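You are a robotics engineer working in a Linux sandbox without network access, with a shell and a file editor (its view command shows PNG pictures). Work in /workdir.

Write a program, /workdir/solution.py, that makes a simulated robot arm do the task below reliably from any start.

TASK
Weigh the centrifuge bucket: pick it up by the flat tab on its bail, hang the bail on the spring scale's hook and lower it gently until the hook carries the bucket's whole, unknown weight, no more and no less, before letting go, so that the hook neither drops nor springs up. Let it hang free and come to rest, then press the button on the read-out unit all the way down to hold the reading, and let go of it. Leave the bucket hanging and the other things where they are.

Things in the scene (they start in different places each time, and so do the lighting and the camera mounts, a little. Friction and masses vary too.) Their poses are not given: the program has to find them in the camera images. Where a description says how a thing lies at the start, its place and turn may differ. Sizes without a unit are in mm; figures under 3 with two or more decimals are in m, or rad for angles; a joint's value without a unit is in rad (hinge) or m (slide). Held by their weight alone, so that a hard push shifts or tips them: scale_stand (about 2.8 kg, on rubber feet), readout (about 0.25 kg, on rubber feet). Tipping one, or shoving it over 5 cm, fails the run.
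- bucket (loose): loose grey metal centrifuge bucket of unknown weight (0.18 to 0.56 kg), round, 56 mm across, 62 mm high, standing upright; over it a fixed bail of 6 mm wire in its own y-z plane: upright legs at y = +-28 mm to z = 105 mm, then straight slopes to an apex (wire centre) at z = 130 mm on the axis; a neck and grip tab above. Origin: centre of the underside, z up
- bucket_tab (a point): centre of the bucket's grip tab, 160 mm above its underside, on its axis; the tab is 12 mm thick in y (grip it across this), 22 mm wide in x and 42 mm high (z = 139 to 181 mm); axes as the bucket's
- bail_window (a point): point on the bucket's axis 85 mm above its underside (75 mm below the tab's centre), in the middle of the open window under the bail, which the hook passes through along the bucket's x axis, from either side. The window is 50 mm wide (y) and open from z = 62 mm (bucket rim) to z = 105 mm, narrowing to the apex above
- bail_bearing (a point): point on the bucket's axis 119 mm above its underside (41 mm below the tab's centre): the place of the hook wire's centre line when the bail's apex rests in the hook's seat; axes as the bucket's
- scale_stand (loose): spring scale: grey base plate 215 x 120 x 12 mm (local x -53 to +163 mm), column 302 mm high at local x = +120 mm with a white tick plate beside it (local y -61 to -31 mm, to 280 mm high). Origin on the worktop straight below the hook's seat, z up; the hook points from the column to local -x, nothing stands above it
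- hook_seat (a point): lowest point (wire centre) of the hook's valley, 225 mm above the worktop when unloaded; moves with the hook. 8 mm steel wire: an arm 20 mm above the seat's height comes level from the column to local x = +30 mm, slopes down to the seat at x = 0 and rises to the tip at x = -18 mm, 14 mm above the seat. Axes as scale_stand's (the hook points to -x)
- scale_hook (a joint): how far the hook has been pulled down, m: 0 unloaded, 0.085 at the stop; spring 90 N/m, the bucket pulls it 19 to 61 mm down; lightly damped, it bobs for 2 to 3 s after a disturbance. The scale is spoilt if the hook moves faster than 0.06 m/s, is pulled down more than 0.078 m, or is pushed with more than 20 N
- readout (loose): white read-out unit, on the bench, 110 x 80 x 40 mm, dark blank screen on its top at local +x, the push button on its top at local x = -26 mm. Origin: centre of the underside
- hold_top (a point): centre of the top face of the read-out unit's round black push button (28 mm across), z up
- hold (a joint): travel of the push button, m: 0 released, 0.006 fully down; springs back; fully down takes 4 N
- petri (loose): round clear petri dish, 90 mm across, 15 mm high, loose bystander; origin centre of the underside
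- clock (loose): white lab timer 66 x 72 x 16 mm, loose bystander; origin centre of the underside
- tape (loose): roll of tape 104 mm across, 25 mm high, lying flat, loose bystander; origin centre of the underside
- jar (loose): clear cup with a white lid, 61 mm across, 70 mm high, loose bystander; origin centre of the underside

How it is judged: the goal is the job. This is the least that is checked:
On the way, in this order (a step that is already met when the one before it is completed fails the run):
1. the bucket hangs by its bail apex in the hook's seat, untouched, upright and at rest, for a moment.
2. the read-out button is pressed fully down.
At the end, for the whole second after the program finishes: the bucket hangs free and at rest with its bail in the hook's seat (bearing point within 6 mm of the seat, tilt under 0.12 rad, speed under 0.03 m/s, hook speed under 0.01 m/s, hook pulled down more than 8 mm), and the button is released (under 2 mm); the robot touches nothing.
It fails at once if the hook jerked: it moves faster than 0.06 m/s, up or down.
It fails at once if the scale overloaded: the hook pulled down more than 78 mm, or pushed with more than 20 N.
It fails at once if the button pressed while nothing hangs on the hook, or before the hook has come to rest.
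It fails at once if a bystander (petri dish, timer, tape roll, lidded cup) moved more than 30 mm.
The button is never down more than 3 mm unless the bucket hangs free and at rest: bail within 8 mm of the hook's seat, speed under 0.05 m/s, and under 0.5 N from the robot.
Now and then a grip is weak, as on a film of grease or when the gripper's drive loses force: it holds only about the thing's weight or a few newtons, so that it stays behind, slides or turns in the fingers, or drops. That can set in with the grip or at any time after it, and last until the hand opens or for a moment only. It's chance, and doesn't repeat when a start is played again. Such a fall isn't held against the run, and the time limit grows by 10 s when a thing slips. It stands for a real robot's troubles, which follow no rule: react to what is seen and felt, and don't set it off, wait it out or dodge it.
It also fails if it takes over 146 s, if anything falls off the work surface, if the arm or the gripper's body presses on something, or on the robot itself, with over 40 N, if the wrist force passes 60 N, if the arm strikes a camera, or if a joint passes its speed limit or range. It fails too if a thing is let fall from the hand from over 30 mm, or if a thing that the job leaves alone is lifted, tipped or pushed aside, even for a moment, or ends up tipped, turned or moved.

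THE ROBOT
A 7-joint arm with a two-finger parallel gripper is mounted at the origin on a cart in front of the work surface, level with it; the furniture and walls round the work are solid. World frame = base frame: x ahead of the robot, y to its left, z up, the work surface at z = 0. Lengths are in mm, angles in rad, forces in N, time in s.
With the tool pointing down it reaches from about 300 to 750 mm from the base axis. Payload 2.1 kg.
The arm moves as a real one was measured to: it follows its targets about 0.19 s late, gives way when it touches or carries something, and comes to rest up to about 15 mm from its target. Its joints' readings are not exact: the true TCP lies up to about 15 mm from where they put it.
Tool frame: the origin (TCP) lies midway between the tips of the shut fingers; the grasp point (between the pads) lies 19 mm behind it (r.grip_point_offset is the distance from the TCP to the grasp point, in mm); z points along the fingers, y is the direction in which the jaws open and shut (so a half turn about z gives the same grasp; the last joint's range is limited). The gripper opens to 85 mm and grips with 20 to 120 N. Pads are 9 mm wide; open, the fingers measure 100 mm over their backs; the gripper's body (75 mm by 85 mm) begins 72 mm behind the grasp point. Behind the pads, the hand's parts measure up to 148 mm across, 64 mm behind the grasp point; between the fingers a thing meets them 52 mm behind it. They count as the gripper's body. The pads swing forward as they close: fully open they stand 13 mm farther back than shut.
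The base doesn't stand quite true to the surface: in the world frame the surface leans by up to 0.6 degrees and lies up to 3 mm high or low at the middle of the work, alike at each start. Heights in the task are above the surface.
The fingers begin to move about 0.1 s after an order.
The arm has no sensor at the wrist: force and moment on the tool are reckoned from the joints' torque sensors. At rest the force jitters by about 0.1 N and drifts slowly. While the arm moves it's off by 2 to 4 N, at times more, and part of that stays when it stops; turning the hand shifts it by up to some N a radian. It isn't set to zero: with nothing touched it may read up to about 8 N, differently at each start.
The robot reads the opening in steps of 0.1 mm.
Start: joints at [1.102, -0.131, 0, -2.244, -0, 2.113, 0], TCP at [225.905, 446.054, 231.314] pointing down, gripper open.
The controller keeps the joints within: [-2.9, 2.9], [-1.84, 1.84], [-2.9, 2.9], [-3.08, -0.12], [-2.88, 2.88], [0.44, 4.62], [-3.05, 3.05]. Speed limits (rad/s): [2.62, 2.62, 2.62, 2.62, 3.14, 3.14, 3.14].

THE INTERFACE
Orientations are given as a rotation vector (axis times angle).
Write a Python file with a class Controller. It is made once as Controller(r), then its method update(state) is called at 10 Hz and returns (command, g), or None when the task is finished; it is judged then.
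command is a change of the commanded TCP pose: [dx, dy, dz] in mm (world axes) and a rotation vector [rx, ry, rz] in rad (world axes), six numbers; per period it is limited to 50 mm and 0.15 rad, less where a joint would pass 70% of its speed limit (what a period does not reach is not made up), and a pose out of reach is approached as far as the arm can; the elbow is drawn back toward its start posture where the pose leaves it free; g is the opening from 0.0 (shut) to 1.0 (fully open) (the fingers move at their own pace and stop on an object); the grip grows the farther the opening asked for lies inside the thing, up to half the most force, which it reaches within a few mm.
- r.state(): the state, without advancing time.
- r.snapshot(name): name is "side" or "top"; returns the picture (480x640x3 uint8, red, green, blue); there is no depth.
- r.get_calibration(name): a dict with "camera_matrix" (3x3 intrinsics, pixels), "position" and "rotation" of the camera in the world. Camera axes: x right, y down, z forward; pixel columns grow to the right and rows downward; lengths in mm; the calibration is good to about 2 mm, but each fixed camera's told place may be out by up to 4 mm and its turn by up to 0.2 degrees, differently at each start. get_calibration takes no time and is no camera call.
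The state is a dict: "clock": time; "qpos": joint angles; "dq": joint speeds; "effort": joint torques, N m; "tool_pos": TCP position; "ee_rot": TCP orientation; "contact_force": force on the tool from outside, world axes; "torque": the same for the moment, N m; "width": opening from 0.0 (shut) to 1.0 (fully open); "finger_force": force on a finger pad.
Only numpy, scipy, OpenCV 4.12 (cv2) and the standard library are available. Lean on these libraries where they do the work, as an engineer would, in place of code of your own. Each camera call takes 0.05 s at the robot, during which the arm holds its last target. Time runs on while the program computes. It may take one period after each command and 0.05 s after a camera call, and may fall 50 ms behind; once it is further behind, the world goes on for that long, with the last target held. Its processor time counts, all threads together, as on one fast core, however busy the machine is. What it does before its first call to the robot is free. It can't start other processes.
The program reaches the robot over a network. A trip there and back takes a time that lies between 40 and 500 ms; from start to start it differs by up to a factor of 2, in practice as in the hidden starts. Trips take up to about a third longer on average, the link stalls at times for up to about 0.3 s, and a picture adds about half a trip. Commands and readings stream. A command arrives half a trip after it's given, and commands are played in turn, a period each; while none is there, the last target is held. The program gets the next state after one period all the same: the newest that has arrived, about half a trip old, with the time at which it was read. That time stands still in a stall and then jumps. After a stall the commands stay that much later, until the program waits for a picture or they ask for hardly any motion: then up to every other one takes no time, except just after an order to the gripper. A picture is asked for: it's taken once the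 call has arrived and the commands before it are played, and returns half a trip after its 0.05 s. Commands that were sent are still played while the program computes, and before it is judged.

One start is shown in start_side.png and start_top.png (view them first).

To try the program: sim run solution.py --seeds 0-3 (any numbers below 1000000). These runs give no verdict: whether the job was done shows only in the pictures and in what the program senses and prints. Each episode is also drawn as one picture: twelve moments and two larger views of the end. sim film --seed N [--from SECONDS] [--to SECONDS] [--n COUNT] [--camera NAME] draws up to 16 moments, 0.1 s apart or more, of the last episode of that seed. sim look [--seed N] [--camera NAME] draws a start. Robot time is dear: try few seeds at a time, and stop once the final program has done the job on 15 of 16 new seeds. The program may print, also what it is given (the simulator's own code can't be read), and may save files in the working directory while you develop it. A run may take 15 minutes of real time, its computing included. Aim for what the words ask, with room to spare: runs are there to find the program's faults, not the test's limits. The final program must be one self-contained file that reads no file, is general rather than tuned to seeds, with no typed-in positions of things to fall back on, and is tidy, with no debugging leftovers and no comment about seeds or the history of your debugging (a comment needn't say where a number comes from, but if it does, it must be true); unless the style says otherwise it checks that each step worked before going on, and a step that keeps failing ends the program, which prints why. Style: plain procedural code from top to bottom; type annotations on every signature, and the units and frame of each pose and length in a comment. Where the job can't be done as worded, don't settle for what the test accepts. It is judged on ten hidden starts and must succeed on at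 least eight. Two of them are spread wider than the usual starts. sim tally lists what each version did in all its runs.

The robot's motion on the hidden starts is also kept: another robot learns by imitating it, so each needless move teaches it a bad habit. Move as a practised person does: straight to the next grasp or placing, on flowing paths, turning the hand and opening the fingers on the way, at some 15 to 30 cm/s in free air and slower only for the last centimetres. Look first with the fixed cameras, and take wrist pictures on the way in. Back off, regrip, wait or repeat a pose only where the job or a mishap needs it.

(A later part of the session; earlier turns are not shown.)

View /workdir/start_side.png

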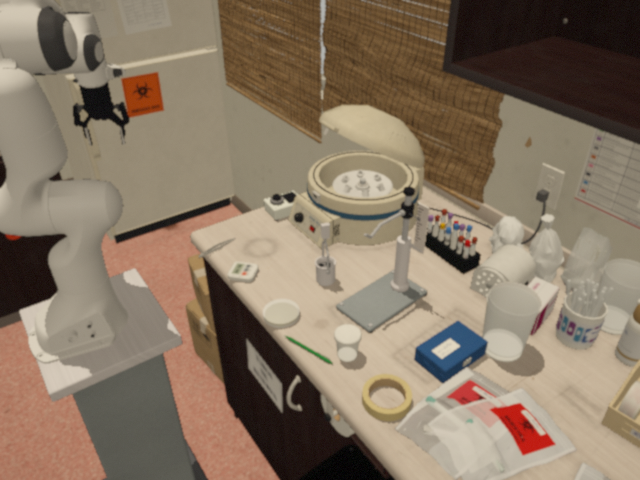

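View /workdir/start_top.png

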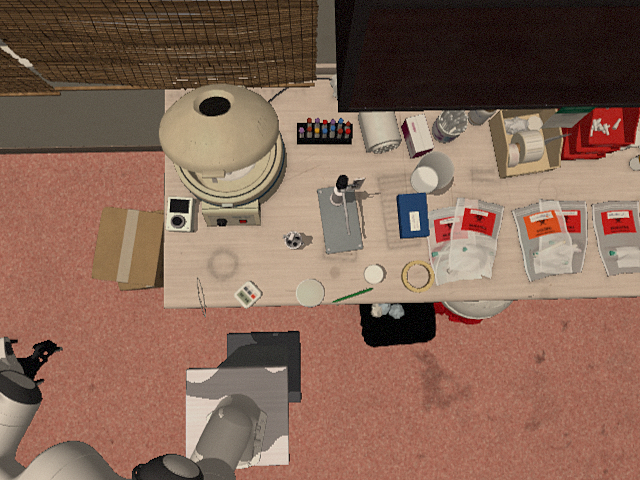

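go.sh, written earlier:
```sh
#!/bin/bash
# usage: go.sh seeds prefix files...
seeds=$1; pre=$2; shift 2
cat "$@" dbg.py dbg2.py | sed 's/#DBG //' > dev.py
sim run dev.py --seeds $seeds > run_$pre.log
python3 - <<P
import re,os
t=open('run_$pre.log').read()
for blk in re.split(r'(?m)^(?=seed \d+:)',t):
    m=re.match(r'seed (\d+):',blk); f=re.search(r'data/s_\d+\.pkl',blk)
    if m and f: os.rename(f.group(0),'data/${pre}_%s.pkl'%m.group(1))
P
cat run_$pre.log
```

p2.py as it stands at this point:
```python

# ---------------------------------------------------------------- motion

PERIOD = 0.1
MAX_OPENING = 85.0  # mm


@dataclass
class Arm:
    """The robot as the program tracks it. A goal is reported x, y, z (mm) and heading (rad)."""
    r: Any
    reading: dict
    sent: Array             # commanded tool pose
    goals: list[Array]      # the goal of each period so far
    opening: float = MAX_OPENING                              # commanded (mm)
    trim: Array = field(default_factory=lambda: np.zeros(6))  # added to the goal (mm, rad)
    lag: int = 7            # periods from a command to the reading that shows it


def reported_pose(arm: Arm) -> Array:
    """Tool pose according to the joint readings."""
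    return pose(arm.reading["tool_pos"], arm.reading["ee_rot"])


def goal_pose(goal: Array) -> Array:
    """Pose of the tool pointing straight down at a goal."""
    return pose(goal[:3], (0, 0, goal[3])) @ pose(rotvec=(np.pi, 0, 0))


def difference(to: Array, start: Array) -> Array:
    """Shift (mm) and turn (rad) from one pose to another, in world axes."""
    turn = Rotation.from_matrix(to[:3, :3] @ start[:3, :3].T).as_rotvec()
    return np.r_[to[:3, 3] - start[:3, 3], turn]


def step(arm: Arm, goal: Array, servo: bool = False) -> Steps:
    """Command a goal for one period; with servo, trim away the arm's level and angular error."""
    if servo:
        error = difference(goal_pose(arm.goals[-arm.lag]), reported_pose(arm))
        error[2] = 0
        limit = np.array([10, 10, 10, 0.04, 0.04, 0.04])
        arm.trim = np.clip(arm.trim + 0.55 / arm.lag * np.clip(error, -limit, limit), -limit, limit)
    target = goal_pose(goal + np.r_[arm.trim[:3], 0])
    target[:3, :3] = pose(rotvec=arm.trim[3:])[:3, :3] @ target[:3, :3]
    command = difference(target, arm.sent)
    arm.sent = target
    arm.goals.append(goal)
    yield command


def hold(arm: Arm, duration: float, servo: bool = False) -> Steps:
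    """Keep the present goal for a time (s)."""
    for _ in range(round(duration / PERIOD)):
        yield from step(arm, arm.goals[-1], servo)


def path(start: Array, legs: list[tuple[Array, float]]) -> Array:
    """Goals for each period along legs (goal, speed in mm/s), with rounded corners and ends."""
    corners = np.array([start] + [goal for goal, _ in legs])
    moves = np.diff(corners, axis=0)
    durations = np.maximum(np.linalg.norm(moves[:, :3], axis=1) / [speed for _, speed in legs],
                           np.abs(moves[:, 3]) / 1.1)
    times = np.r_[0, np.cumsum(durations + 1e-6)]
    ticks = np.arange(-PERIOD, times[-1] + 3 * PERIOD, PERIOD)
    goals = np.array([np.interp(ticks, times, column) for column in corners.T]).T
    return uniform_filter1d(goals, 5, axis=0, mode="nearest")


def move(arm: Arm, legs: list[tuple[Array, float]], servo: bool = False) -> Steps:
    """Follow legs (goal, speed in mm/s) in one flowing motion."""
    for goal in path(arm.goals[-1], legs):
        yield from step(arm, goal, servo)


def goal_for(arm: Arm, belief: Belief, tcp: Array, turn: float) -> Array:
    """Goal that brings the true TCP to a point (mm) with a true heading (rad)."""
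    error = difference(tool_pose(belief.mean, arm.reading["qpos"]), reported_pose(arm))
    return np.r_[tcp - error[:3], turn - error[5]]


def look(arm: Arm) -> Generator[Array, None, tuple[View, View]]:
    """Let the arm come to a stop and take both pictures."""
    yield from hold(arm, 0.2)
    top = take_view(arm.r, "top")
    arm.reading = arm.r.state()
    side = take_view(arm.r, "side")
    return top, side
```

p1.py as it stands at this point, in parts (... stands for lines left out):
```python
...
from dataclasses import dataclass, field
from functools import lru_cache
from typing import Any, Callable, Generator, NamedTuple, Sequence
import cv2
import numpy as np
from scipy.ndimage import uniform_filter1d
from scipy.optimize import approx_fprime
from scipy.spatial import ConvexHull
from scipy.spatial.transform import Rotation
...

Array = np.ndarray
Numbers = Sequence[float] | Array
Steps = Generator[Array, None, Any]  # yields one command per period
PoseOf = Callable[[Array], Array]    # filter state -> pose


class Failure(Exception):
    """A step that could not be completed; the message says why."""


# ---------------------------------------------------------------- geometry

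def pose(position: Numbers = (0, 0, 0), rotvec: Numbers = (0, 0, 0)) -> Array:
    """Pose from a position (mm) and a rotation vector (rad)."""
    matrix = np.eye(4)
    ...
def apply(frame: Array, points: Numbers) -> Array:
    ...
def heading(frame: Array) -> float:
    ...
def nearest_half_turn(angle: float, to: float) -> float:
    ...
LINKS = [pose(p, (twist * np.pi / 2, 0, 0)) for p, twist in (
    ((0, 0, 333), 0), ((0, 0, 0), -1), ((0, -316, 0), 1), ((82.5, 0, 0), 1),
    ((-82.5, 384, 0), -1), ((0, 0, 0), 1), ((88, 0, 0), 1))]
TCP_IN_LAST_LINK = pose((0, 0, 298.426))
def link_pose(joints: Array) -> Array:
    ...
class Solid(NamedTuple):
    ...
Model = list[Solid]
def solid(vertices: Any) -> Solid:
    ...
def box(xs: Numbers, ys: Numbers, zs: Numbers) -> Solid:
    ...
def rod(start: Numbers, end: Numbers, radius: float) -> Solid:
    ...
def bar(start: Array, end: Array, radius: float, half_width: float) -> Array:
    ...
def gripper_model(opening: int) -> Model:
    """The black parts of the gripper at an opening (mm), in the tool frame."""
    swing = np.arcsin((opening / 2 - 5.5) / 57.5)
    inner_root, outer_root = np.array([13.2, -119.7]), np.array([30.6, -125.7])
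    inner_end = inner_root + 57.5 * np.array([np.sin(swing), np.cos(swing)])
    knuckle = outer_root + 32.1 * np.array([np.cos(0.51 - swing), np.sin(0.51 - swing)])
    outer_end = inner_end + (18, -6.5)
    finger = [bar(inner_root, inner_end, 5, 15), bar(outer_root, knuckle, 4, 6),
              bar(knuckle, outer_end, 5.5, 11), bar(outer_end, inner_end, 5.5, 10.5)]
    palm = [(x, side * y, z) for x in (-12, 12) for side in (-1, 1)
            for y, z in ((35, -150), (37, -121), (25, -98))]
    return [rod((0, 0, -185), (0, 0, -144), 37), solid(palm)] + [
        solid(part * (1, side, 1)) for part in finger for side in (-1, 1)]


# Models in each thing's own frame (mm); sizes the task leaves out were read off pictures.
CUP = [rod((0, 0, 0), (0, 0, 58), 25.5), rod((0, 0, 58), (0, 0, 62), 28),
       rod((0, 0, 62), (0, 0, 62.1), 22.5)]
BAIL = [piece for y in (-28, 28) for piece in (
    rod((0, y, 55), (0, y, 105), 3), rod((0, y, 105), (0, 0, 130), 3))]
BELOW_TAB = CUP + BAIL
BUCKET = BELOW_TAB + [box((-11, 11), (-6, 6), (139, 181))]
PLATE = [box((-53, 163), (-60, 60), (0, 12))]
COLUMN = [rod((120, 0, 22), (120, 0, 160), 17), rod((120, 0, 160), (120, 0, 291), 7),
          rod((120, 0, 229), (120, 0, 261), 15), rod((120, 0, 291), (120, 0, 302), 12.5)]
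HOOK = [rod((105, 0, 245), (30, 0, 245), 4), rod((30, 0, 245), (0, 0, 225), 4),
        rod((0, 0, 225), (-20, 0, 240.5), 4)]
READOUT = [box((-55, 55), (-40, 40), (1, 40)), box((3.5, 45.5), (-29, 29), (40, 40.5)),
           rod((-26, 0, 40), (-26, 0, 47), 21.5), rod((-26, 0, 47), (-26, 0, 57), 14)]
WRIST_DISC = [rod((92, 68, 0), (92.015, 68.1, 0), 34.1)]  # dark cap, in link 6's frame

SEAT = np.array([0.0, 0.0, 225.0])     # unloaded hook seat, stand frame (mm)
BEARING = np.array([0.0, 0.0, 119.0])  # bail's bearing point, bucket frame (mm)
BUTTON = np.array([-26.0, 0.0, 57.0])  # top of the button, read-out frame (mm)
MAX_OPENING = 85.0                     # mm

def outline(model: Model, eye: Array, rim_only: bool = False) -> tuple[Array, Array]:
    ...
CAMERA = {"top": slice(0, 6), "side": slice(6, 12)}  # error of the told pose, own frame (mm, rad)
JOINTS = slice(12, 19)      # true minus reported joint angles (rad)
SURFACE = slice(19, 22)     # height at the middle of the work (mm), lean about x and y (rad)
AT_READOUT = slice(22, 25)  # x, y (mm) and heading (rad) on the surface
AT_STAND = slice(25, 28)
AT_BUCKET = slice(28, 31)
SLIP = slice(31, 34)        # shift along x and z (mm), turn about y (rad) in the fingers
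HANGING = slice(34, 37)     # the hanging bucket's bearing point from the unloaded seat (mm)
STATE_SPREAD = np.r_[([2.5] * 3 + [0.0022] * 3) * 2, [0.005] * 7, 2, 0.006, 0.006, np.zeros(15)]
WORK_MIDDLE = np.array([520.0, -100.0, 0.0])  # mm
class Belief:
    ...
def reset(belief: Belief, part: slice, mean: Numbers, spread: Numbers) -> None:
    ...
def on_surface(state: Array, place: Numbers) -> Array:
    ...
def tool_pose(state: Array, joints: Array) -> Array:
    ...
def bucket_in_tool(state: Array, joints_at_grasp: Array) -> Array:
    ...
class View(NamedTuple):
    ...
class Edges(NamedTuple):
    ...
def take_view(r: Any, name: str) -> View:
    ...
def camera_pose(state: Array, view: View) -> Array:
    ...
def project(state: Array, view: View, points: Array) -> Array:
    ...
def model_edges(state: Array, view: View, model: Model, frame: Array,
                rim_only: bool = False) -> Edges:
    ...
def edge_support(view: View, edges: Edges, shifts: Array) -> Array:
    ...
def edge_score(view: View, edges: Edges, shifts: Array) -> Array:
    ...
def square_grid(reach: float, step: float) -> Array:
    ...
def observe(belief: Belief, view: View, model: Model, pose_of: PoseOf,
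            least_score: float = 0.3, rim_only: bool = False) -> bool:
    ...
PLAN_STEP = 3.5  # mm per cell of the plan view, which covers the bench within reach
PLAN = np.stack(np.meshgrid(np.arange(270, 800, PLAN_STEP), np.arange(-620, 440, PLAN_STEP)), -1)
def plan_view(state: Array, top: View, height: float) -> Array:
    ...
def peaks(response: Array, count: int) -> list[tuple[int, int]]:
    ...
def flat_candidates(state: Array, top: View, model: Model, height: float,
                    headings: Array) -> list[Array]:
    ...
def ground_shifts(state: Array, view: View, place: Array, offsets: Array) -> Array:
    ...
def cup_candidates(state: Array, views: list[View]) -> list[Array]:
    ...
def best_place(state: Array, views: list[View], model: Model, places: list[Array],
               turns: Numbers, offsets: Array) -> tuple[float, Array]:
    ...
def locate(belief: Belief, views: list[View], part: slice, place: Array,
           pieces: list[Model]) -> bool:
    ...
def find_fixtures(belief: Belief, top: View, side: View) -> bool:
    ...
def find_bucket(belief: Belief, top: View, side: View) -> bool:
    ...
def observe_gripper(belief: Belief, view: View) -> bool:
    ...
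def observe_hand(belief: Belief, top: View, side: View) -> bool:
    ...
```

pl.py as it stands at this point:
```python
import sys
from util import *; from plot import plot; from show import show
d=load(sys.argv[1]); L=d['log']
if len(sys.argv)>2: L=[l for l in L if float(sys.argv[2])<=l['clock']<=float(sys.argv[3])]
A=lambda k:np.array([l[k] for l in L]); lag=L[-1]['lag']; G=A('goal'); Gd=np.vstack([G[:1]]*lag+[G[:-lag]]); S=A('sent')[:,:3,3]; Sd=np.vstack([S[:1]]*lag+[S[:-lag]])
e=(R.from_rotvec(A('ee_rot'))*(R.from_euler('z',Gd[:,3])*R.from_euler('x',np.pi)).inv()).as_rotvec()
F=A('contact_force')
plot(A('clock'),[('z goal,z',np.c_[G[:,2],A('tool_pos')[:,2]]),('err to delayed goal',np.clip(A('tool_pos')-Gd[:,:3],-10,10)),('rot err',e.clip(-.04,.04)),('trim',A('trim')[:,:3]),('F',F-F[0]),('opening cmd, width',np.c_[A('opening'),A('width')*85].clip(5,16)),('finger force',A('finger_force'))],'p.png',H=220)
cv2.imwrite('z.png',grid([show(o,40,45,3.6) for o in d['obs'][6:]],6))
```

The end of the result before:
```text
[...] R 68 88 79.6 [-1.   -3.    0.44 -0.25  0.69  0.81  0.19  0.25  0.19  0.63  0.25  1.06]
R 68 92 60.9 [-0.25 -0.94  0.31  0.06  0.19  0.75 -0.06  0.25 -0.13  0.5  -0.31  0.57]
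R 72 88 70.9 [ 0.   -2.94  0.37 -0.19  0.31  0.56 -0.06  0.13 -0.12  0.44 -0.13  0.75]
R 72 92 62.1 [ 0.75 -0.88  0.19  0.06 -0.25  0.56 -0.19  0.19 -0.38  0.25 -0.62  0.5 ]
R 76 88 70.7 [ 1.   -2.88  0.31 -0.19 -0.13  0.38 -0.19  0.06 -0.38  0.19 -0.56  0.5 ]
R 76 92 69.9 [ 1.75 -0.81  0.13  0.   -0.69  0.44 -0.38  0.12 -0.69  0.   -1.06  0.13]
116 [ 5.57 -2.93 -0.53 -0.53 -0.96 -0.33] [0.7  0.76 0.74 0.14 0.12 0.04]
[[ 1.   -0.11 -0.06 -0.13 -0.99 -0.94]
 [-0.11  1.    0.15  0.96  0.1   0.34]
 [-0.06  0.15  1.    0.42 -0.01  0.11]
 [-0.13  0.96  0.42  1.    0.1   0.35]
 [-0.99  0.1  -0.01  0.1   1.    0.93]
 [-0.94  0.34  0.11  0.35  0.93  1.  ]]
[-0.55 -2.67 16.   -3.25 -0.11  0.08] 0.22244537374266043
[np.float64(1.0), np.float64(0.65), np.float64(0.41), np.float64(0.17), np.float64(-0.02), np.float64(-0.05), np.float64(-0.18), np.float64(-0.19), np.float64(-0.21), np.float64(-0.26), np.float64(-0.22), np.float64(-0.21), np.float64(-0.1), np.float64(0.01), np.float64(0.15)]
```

```bash
cd /workdir; sed -i 's/(92, 68, 0), (92.015, 68.1, 0), 34.1/(92.5, 70, 0), (92.515, 70.1, 0), 34/' p1.py
cat > p2.py <<'E'

# ---------------------------------------------------------------- motion

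PERIOD = 0.1
TRAVEL_SPEED = 260.0  # mm/s


@dataclass
class Arm:
    """The robot as the program tracks it. A goal is a reported TCP x, y, z (mm) and heading."""
    r: Any
    reading: dict
    sent: Array                   # commanded tool pose
    goals: list[Array]            # the goal of each period so far
    opening: float = MAX_OPENING  # commanded (mm)
    trim: Array = field(default_factory=lambda: np.zeros(3))  # offsets friction and sag (mm)
    lag: int = 7                  # periods from a command to the reading that shows it
    stale: int = 0                # periods for which the reading has not been renewed
    loaded: bool = False          # the bucket should be between the fingers


def goal_pose(goal: Array) -> Array:
    """Pose of the tool pointing straight down at a goal."""
    return pose(goal[:3], (0, 0, goal[3])) @ pose(rotvec=(np.pi, 0, 0))


def difference(to: Array, start: Array) -> Array:
    """Shift (mm) and turn (rad) from one pose to another, in world axes."""
    turn = Rotation.from_matrix(to[:3, :3] @ start[:3, :3].T).as_rotvec()
    return np.r_[to[:3, 3] - start[:3, 3], turn]


def shortfall(arm: Arm) -> Array:
    """From the reported TCP to the goal that it should have reached by now (mm)."""
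    return arm.goals[-arm.lag - arm.stale][:3] - arm.reading["tool_pos"]


def step(arm: Arm, goal: Array, servo: bool = False) -> Steps:
    """Command a goal for one period; with servo, trim away the arm's level error."""
    if arm.loaded and arm.reading["width"] * MAX_OPENING < 6:
        raise Mishap("the tab has slid out of the fingers")
    if servo and not arm.stale:
        arm.trim[:2] = np.clip(arm.trim[:2] + 0.5 / arm.lag * shortfall(arm)[:2], -15, 15)
    target = goal_pose(goal + np.r_[arm.trim, 0])
    command = difference(target, arm.sent)
    arm.sent = target
    arm.goals.append(goal)
    yield command


def hold(arm: Arm, duration: float, servo: bool = False) -> Steps:
    """Keep the present goal for a time (s)."""
    for _ in range(round(duration / PERIOD)):
        yield from step(arm, arm.goals[-1], servo)


def path(start: Array, legs: list[tuple[Array, float]]) -> Array:
    """Goals for each period along legs (goal, speed in mm/s), with rounded corners and ends."""
    corners = np.array([start] + [goal for goal, _ in legs])
    moves = np.diff(corners, axis=0)
    durations = np.maximum(np.linalg.norm(moves[:, :3], axis=1) / [speed for _, speed in legs],
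                           np.abs(moves[:, 3]) / 1.1)
    times = np.r_[0, np.cumsum(durations + 1e-6)]
    ticks = np.arange(-PERIOD, times[-1] + 3 * PERIOD, PERIOD)
    goals = np.array([np.interp(ticks, times, column) for column in corners.T]).T
    return uniform_filter1d(goals, 5, axis=0, mode="nearest")


def move(arm: Arm, legs: list[tuple[Array, float]]) -> Steps:
    """Follow legs (goal, speed in mm/s) in one flowing motion."""
    for goal in path(arm.goals[-1], legs):
        yield from step(arm, goal)


def goal_for(arm: Arm, belief: Belief, tcp: Array, turn: float) -> Array:
    """Goal that brings the true TCP to a point (mm) with a true heading (rad)."""
    reported = pose(arm.reading["tool_pos"], arm.reading["ee_rot"])
    error = difference(tool_pose(belief.mean, arm.reading["qpos"]), reported)
    return np.r_[tcp - error[:3], turn - error[5]]


def look(arm: Arm) -> Steps:
    """Let the arm stop and return the top and side views."""
    yield from hold(arm, 0.1)
    top, side = take_view(arm.r, "top"), take_view(arm.r, "side")
    arm.reading, arm.stale = side.reading, 0
    arm.goals += [arm.goals[-1]] * arm.lag
    return top, side


def restart_from_here(arm: Arm) -> None:
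    """With the arm at rest, let its reported place be the goal and the rest be trim."""
    arm.trim += shortfall(arm)
    arm.goals += [np.r_[arm.reading["tool_pos"], arm.goals[-1][3]]] * (arm.lag + 1)


# ---------------------------------------------------------------- the job

GRASP_HEIGHT = 143.0   # TCP above the bucket's underside (mm): the pads cover the tab
CLEAR_OPENING = 45.0   # mm
THREAD_HEIGHT = 32.0   # bearing point above the seat while the hook enters the bail (mm)
STAND_OFF = 52.0       # bail in front of the seat before that (mm)
LOWERING_SPEED = 13.0  # mm/s
SPRING = 0.09          # N/mm
WEIGHT_RANGE = (1.75, 5.5)  # N
PAD_STIFFNESS = 35.0   # finger force per mm of opening (N/mm)


def descending(arm: Arm) -> bool:
    """Whether the newest reading was made well into a steady downward motion."""
    heights = [goal[2] for goal in arm.goals[-arm.lag - 8:-arm.lag + 1]]
    return not arm.stale and heights[0] - heights[-1] > 6 and heights[-2] > heights[-1]


def pick_up(arm: Arm, belief: Belief) -> Steps:
    """Grip the tab. Returns the joint angles (rad) and the empty hand's vertical force (N)."""
    #DBG TAG('approach')
    between = (arm.goals[-1][3] + 3 * belief.mean[AT_STAND][2]) / 4
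    turn = belief.mean[AT_BUCKET][2] = nearest_half_turn(belief.mean[AT_BUCKET][2], between)

    def above_bucket(height: float) -> Array:
        bucket = on_surface(belief.mean, belief.mean[AT_BUCKET])
        return goal_for(arm, belief, apply(bucket, (0, 0, height)), turn)

    arm.opening = CLEAR_OPENING
    yield from move(arm, [(above_bucket(232), TRAVEL_SPEED), (above_bucket(197), 150)])
    if not observe_hand(belief, *(yield from look(arm))):
        raise Mishap("the cameras do not see the hand over the bucket")

    #DBG TAG('descend')
    restart_from_here(arm)
    grasp = above_bucket(GRASP_HEIGHT)
    forces = []
    for goal in path(arm.goals[-1], [(grasp + (0, 0, 35, 0), 45), (grasp, 22)]):
        yield from step(arm, goal, servo=True)
        if descending(arm):
            forces.append(arm.reading["contact_force"][2])
    for opening in np.linspace(CLEAR_OPENING, 16, arm.lag):
        arm.opening = opening
        yield from hold(arm, PERIOD)
        forces.append(arm.reading["contact_force"][2])

    #DBG TAG('close')
    for arm.opening in (13, 11, 0):
        yield from hold(arm, PERIOD)
    yield from hold(arm, (arm.lag + 1) * PERIOD)
    width, force = arm.reading["width"] * MAX_OPENING, arm.reading["finger_force"]
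    #DBG print('grip', width, force, 'short', shortfall(arm), 'tare', np.mean(forces), len(forces))
    if not 8 < width < 14 or force < 25:
        raise Mishap(f"no firm grip on the tab ({width:.1f} mm, {force:.0f} N)")
    arm.loaded = True
    reset(belief, SLIP, 0, (0.7, 0.7, 0.005))
    return arm.reading["qpos"], float(np.mean(forces))


def hook_goal(arm: Arm, belief: Belief, grasp: Array, offset: Numbers) -> Array:
    """Goal that puts the bail's bearing point at an offset from the seat (stand frame, mm)."""
    stand = on_surface(belief.mean, belief.mean[AT_STAND])
    level = goal_pose(np.r_[0, 0, 0, heading(stand)])
    bearing = apply(level @ bucket_in_tool(belief.mean, grasp), BEARING)
    return goal_for(arm, belief, apply(stand, SEAT + offset) - bearing, heading(stand))


def carry_to_hook(arm: Arm, belief: Belief, grasp: Array) -> Steps:
    """Bring the bucket in front of the hook and measure how it sits in the hand."""
    #DBG TAG('carry')
    stand = on_surface(belief.mean, belief.mean[AT_STAND])
    x, y, _ = apply(np.linalg.inv(stand), arm.goals[-1][:3])
    height = THREAD_HEIGHT + 9  # the loaded arm ends an upward move this much low
    legs = [(arm.goals[-1] + (0, 0, 85, 0), 150)]
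    if x > -STAND_OFF:
        beside_tip = (-STAND_OFF, np.clip(y, -60, 60), height)
        legs.append((hook_goal(arm, belief, grasp, beside_tip), TRAVEL_SPEED))
    legs.append((hook_goal(arm, belief, grasp, (-STAND_OFF, 0, height)), 200))
    yield from move(arm, legs)
    top, side = yield from look(arm)
    observe_hand(belief, top, side)
    if not observe(belief, side, BELOW_TAB,
                   lambda s: tool_pose(s, side.reading["qpos"]) @ bucket_in_tool(s, grasp)):
        raise Mishap("the bucket is not seen in the hand")
    #DBG NOTES['grasp'] = grasp; NOTES['mean'] = belief.mean.copy(); print('in tool', bucket_in_tool(belief.mean, grasp)[:3, 3], 'slip', belief.mean[SLIP])


def lower_onto_hook(arm: Arm, belief: Belief, grasp: Array, tare: float) -> Steps:
    """Pass the bail over the hook's tip and lower it until the spring carries the weight.

    The tare is the vertical force (N) that the empty hand read going down.
    Each reading on the way down, less the spring's share, measures the weight.
    """
    #DBG TAG('thread')
    restart_from_here(arm)
    over_seat = hook_goal(arm, belief, grasp, (0, 0, THREAD_HEIGHT - 2))
    lowest = hook_goal(arm, belief, grasp, (0, 0, -80))
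    touch = hook_goal(arm, belief, grasp, (0, 0, 0))[2]
    weights = []
    weight = WEIGHT_RANGE[1]
    sag = 0.0
    for goal in path(arm.goals[-1], [(over_seat, 70), (lowest, LOWERING_SPEED)]):
        depth = touch - arm.reading["tool_pos"][2]
        if descending(arm):
            weights.append(tare - arm.reading["contact_force"][2] + SPRING * max(depth, 0))
            weight = float(np.clip(np.mean(weights), *WEIGHT_RANGE))
            sag += 0.3 * (shortfall(arm)[2] - sag)
        if touch - goal[2] + sag > weight / SPRING:
            break
        yield from step(arm, goal, servo=depth < 3 and descending(arm))
    #DBG NOTES.update(touch=touch, weights=weights, tare=tare, seat=over_seat); print('weight', weight, len(weights), 'sag', sag)


def hand_over(arm: Arm) -> Steps:
    """Ease the grip so slowly that any weight still in the hand slides onto the hook."""
    #DBG TAG('ease')
    arm.loaded = False
    arm.opening = 11.8
    yield from hold(arm, (arm.lag + 2) * PERIOD)
    openings = [arm.opening] * 100
    forces = []
    boost = 1.0
    while arm.opening < 30 and (len(forces) < 3 or max(forces[-3:]) > 0.02):
        forces.append(arm.reading["finger_force"])
        eased = arm.opening - openings[-arm.lag - arm.stale]
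        expected = forces[-1] - PAD_STIFFNESS * eased
        rate = max(0.35, 1.6 * (expected - 0.4))  # N/s
        if len(forces) > arm.lag + 3 and not arm.stale:
            # A tab that leans on one finger follows it, so the force falls much more slowly.
            falling = (forces[-3] - forces[-1]) / (2 * PERIOD)
            boost *= 1.3 if falling < 0.2 + 0.1 * forces[-1] else 0.8 if falling > 0.8 else 1
            boost = float(np.clip(boost, 1, 250))
        arm.opening += max(rate, 0.35 * boost) * PERIOD / PAD_STIFFNESS
        openings.append(arm.opening)
        yield from hold(arm, PERIOD)
    #DBG TAG('open'); print('released at', arm.opening, len(forces), 'depth', NOTES['touch'] - arm.reading['tool_pos'][2]); NOTES['qrel'] = arm.reading['qpos']
    for arm.opening in np.linspace(arm.opening + 1, CLEAR_OPENING, 4):
        yield from hold(arm, PERIOD)


def hanging_pose(state: Array) -> Array:
    """Pose of the bucket when it hangs on the hook."""
    return on_surface(state, state[AT_STAND]) @ pose(SEAT + state[HANGING] - BEARING)


def above_button(arm: Arm, belief: Belief, height: float, turn: float) -> Array:
    """Goal with the fingertips a height (mm) above the button's top."""
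    readout = on_surface(belief.mean, belief.mean[AT_READOUT])
    return goal_for(arm, belief, apply(readout, BUTTON + (0, 0, height)), turn)


def go_to_button(arm: Arm, belief: Belief) -> Steps:
    """Rise off the tab and move over the button, shutting the fingers on the way."""
    #DBG TAG('to button')
    start = arm.goals[-1]
    away = above_button(arm, belief, 0, 0)[:2] - start[:2]
    distance = np.linalg.norm(away)
    # Close to the scale, the hand keeps its narrow side to the bucket.
    turn = float(np.arctan2(away[1], away[0])) if distance < 150 else start[3]
    hover = above_button(arm, belief, 22, turn)
    risen = start + (0, 0, 70, 0)
    clear = risen + np.r_[away * min(1, 90 / distance), -5, 0]
    legs = [(risen, 120), (clear, 200), (hover + (0, 0, 55, 0), TRAVEL_SPEED), (hover, 150)]
    for goal in path(start, legs):
        if np.linalg.norm(goal[:2] - start[:2]) > min(60, distance / 2):
            arm.opening = 0
        yield from step(arm, goal)


def hangs_at_rest(arm: Arm, belief: Belief) -> Steps:
    """Whether successive pictures show the bucket still, in the hook's seat."""
    top, side = yield from look(arm)
    observe_hand(belief, top, side)
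    reset(belief, HANGING, (0, 0, -40), (2, 2, 10))
    if not observe(belief, side, BELOW_TAB, hanging_pose):
        return False
    #DBG observe(belief, top, BELOW_TAB, hanging_pose); NOTES['end'] = belief.mean.copy(); PICS.append((top, side)); print('hanging', belief.mean[HANGING], 'bearing at release', apply(np.linalg.inv(hanging_pose(belief.mean) @ pose(BEARING)), apply(tool_pose(belief.mean, NOTES['qrel']) @ bucket_in_tool(belief.mean, NOTES['grasp']), BEARING)))
    return True


def press_button(arm: Arm, belief: Belief) -> Steps:
    """Push the button to its stop and let go of it."""
    #DBG TAG('press')
    restart_from_here(arm)
    turn = arm.goals[-1][3]
    free = arm.reading["contact_force"][2]
    legs = [(above_button(arm, belief, 10, turn), 35), (above_button(arm, belief, -16, turn), 25)]
    yield from move(arm, legs)
    yield from hold(arm, arm.lag * PERIOD)
    #DBG print('press', arm.reading['contact_force'][2] - free, shortfall(arm)); yield from hold(arm, .3)
    yield from move(arm, [(above_button(arm, belief, 40, turn), 100)])
    yield from hold(arm, arm.lag * PERIOD)


def weigh_bucket(arm: Arm) -> Steps:
    """The whole job."""
    belief = Belief()
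    top, side = take_view(arm.r, "top"), take_view(arm.r, "side")
    trip = ((side.reading["clock"] - arm.reading["clock"]) / 2 - 0.05) / 1.5
    arm.lag = round((min(trip, 0.6) + 0.36) / PERIOD)
    #DBG print('trip', trip, arm.lag)
    if not (find_fixtures(belief, top, side) and find_bucket(belief, top, side)):
        raise Failure("the things were not found")
    for view in (side, top):
        observe_gripper(belief, view)
    grasp, tare = yield from pick_up(arm, belief)
    yield from carry_to_hook(arm, belief, grasp)
    yield from lower_onto_hook(arm, belief, grasp, tare)
    yield from hand_over(arm)
    yield from go_to_button(arm, belief)
    if not (yield from hangs_at_rest(arm, belief)):
        raise Failure("the bucket does not hang")
    yield from press_button(arm, belief)


class Controller:
    """Runs weigh_bucket one period at a time."""

    def __init__(self, r: Any) -> None:
        reading = r.state()
        start = pose(reading["tool_pos"], reading["ee_rot"])
        self.arm = Arm(r, reading, start, [np.r_[start[:3, 3], heading(start)]] * 100)
        self.steps = weigh_bucket(self.arm)

    def update(self, state: dict) -> tuple[Array, float] | None:
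        arm = self.arm
        arm.stale = min(arm.stale + 1, 20) if state["clock"] <= arm.reading["clock"] else 0
        if state["clock"] >= arm.reading["clock"]:
            arm.reading = state
        try:
            return next(self.steps), arm.opening / MAX_OPENING
        except StopIteration:
            return None
        except (Failure, Mishap) as reason:
            print(f"Stopped: {reason}.")
            return None
E
python3 - <<'E'
s=open('p1.py').read()
s=s.replace('''class Failure(Exception):
    """A step that could not be completed; the message says why."""
''','''class Mishap(Exception):
    """A step went wrong in a way that a new attempt may mend; the message says how."""


class Failure(Exception):
    """The job cannot be finished; the message says why."""
''')
open('p1.py','w').write(s)
E
sed -i "s/('finger force',A('finger_force'))/('finger force',A('finger_force').clip(0,10))/" pl.py
./go.sh 0-3 a p1.py p2.py | grep -v -e fixture -e READOUT -e PLATE -e COLUMN; python3 pl.py a_1
```

View /workdir/p.png

```text
seed 0: ran (42.76 s, 1.16 s of it while the program computed)
  peaks (forces smoothed over 0.04 s; joint_speed as a share of its limit): {'wrist_N': 12.75, 'joint_speed': 0.33}
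  printed:
    trip 0.3833333333333333 7
    bucket 0.41 [492.5  133.35   2.68] [0.35 0.3  0.37 0.3  0.19 0.3  0.23 0.27]
       obs BUCKET     top  score 0.53 shift [ 0.25 -0.19] sd [1.55 1.53]
       obs BUCKET     side score 0.33 shift [-0.19 -1.25] sd [0.49 0.48]
       obs GRIP       side score 0.77 shift [-0.25  0.94] sd [1.64 1.59]
       obs GRIP       top  score 0.59 shift [1.06 0.75] sd [1.06 0.78]
    [0.0] approach
       obs GRIP       side score 0.71 shift [-0.75 -1.25] sd [0.41 0.4 ]
       obs WRIST_DISC top  score 1.07 shift [ 1.19 -0.56] sd [0.93 0.68]
    [6.3] descend
    [9.4] close
    grip 10.152224824355972 60.006111431575846 short [-2.38 -0.18 -3.69] tare -0.7593424184640831 23
    [10.6] carry
       obs GRIP       side score 0.66 shift [0.44 1.56] sd [0.54 0.7 ]
       obs WRIST_DISC top  score 1.11 shift [-2.43  3.18] sd [0.72 0.6 ]
       obs BELOW_TAB  side score 0.41 shift [-0.62 -1.69] sd [0.33 0.76]
    in tool [  1.83   0.   142.97] slip [-0.05 -0.49 -0.  ]
    [15.3] thread
    weight 2.9698753100728235 47 sag -9.295366619740486
    [21.6] ease
    [31.2] open
    released at 19.89317698852877 87 depth 31.003879867651108
    [31.6] to button
       obs GRIP       side score 0.62 shift [ 0.63 -0.57] sd [0.24 0.22]
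       obs WRIST_DISC top  score 1.11 shift [ 0.37 -0.38] sd [0.23 0.21]
       obs BELOW_TAB  side score 0.47 shift [-1.63 -0.32] sd [0.94 3.4 ]
       obs BELOW_TAB  top  score 0.64 shift [ 0.25 -0.69] sd [0.59 0.47]
    hanging [ -0.25   2.41 -39.73] bearing at release [ 0.63 -2.93  9.09]
    [36.1] press
    press 11.637705098935903 [ -0.49   0.09 -15.7 ]
    data/s_1799216076278920020.pkl
seed 1: ran (43.43 s, 1.07 s of it while the program computed)
  peaks (forces smoothed over 0.04 s; joint_speed as a share of its limit): {'wrist_N': 14.52, 'joint_speed': 0.29}
  printed:
    trip 0.27776666666666666 6
    bucket 0.51 [539.51 163.18   0.38] [0.37 0.47 0.31 0.32 0.24 0.21 0.2  0.26]
       obs BUCKET     top  score 0.63 shift [-0.06  0.06] sd [1.56 1.53]
       obs BUCKET     side score 0.41 shift [ 0.25 -0.19] sd [0.46 0.43]
       obs GRIP       side score 0.80 shift [-1.75  0.75] sd [1.64 1.6 ]
       obs GRIP       top  score 0.55 shift [1.63 0.93] sd [1.06 0.74]
    [0.0] approach
       obs GRIP       side score 0.70 shift [-0.19  0.31] sd [0.38 0.42]
       obs WRIST_DISC top  score 1.10 shift [ 1.44 -0.25] sd [0.95 0.63]
    [5.5] descend
    [8.4] close
    grip 10.271662763466043 59.758052611432504 short [-3.81 -1.69 -3.44] tare 1.4231022879136346 22
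    [9.5] carry
       obs GRIP       side score 0.63 shift [ 0.06 -0.88] sd [0.57 0.52]
       obs WRIST_DISC top  score 1.13 shift [-0.94  2.31] sd [0.6 0.6]
       obs BELOW_TAB  side score 0.45 shift [-1.   -1.81] sd [0.53 0.56]
    in tool [ -5.91   0.   144.08] slip [-0.11 -0.74 -0.  ]
    [14.1] thread
    weight 3.916321654600186 60 sag -11.071032394188133
    [21.5] ease
    [32.7] open
    released at 20.72170792167922 104 depth 42.02451293953689
    [33.1] to button
       obs GRIP       side score 0.69 shift [-0.25 -0.56] sd [0.26 0.19]
       obs WRIST_DISC top  score 1.12 shift [-0.31  0.  ] sd [0.21 0.22]
       obs BELOW_TAB  side score 0.45 shift [-0.06  1.31] sd [0.9  3.34]
       obs BELOW_TAB  top  score 0.55 shift [ 0.81 -0.56] sd [0.62 0.46]
    hanging [  0.26  -1.15 -42.99] bearing at release [1.27 1.47 1.81]
    [37.1] press
    press 13.57655456239378 [ -0.9   -0.35 -15.72]
    data/s_1799216076392919942.pkl
seed 2: ran (42.41 s, 1.02 s of it while the program computed)
  peaks (forces smoothed over 0.04 s; joint_speed as a share of its limit): {'wrist_N': 14.11, 'joint_speed': 0.31}
  printed:
    trip 0.2361 6
    bucket 0.48 [538.18 185.01   0.58] [0.42 0.33 0.34 0.34 0.31 0.26 0.29 0.19]
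       obs BUCKET     top  score 0.57 shift [ 0.19 -0.12] sd [1.53 1.5 ]
       obs BUCKET     side score 0.40 shift [-0.19 -0.56] sd [0.49 0.48]
       obs GRIP       side score 0.79 shift [-0.87  0.69] sd [1.62 1.57]
       obs GRIP       top  score 0.59 shift [1. 0.] sd [1.02 0.72]
    [0.0] approach
       obs GRIP       side score 0.69 shift [-0.5  -0.31] sd [0.36 0.41]
       obs WRIST_DISC top  score 1.08 shift [ 0.13 -0.56] sd [0.91 0.6 ]
    [5.2] descend
    [8.2] close
    grip 10.032786885245901 61.0199506035201 short [-3.95 -1.67 -3.37] tare -0.5186854035634052 23
    [9.2] carry
       obs GRIP       side score 0.63 shift [ 0.19 -0.56] sd [0.58 0.53]
       obs WRIST_DISC top  score 1.09 shift [-0.25  2.31] sd [0.6  0.59]
       obs BELOW_TAB  side score 0.52 shift [-1.56 -1.63] sd [0.6  0.55]
    in tool [ -5.54   0.   143.78] slip [-0.31 -0.63 -0.  ]
    [13.8] thread
    weight 3.0217527495557204 51 sag -10.87419067796032
    [20.5] ease
    [31.9] open
    released at 22.074170977013456 106 depth 32.47819630333862
    [32.3] to button
       obs GRIP       side score 0.62 shift [ 0.12 -1.56] sd [0.27 0.2 ]
       obs WRIST_DISC top  score 1.08 shift [0.13 0.12] sd [0.21 0.22]
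       obs BELOW_TAB  side score 0.55 shift [-0.31  0.31] sd [0.89 3.33]
       obs BELOW_TAB  top  score 0.64 shift [-0.06 -0.25] sd [0.62 0.44]
    hanging [ -0.11   0.56 -41.31] bearing at release [ 1.38 -0.14  9.59]
    [36.1] press
    press 13.118919191952106 [ -0.71  -0.08 -16.09]
    data/s_1799216077547782368.pkl
seed 3: ran (39.17 s, 1.02 s of it while the program computed)
  peaks (forces smoothed over 0.04 s; joint_speed as a share of its limit): {'wrist_N': 12.54, 'joint_speed': 0.35}
  printed:
    trip 0.27776666666666666 6
    bucket 0.51 [556.35 156.84   2.16] [0.4  0.43 0.31 0.25 0.32 0.25 0.26 0.19]
       obs BUCKET     top  score 0.63 shift [-0.75  0.69] sd [1.53 1.51]
       obs BUCKET     side score 0.43 shift [0.94 0.94] sd [0.5  0.52]
       obs GRIP       side score 0.78 shift [-0.13  2.56] sd [1.61 1.58]
       obs GRIP       top  score 0.61 shift [1.13 1.75] sd [1.04 0.74]
    [0.0] approach
       obs GRIP       side score 0.64 shift [-0.31 -0.5 ] sd [0.37 0.43]
       obs WRIST_DISC top  score 1.06 shift [ 1.38 -0.82] sd [0.93 0.62]
    [5.7] descend
    [8.8] close
    grip 10.032786885245901 60.82562548693318 short [-4.6  -2.89 -3.2 ] tare 1.2536994255189204 23
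    [9.8] carry
       obs GRIP       side score 0.63 shift [ 1.19 -1.87] sd [0.62 0.57]
       obs WRIST_DISC top  score 1.11 shift [-1.69  3.18] sd [0.62 0.63]
       obs BELOW_TAB  side score 0.53 shift [-0.19 -0.31] sd [0.55 0.81]
    in tool [  4.04   0.   147.16] slip [-0.11 -0.14 -0.  ]
    [14.2] thread
    weight 2.8212850314792193 48 sag -8.833546850343257
    [20.3] ease
    [28.7] open
    released at 14.738983645366513 76 depth 29.353086468051032
    [29.1] to button
       obs GRIP       side score 0.60 shift [ 0.18 -0.06] sd [0.27 0.21]
       obs WRIST_DISC top  score 1.10 shift [ 0.87 -0.38] sd [0.22 0.21]
       obs BELOW_TAB  side score 0.59 shift [-0.38  0.19] sd [0.95 3.36]
       obs BELOW_TAB  top  score 0.52 shift [-0.81  0.56] sd [0.61 0.46]
    hanging [ -0.55   1.53 -41.5 ] bearing at release [ 1.56 -1.59 12.76]
    [32.9] press
    press 11.15546989278308 [ -0.49   0.13 -15.7 ]
    data/s_1799216072311739183.pkl
seed 0 drawn, picture: /workdir/pics/film_27_0.png
seed 1 drawn, picture: /workdir/pics/film_27_1.png
seed 2 drawn, picture: /workdir/pics/film_27_2.png
seed 3 drawn, picture: /workdir/pics/film_27_3.png
4 run
```

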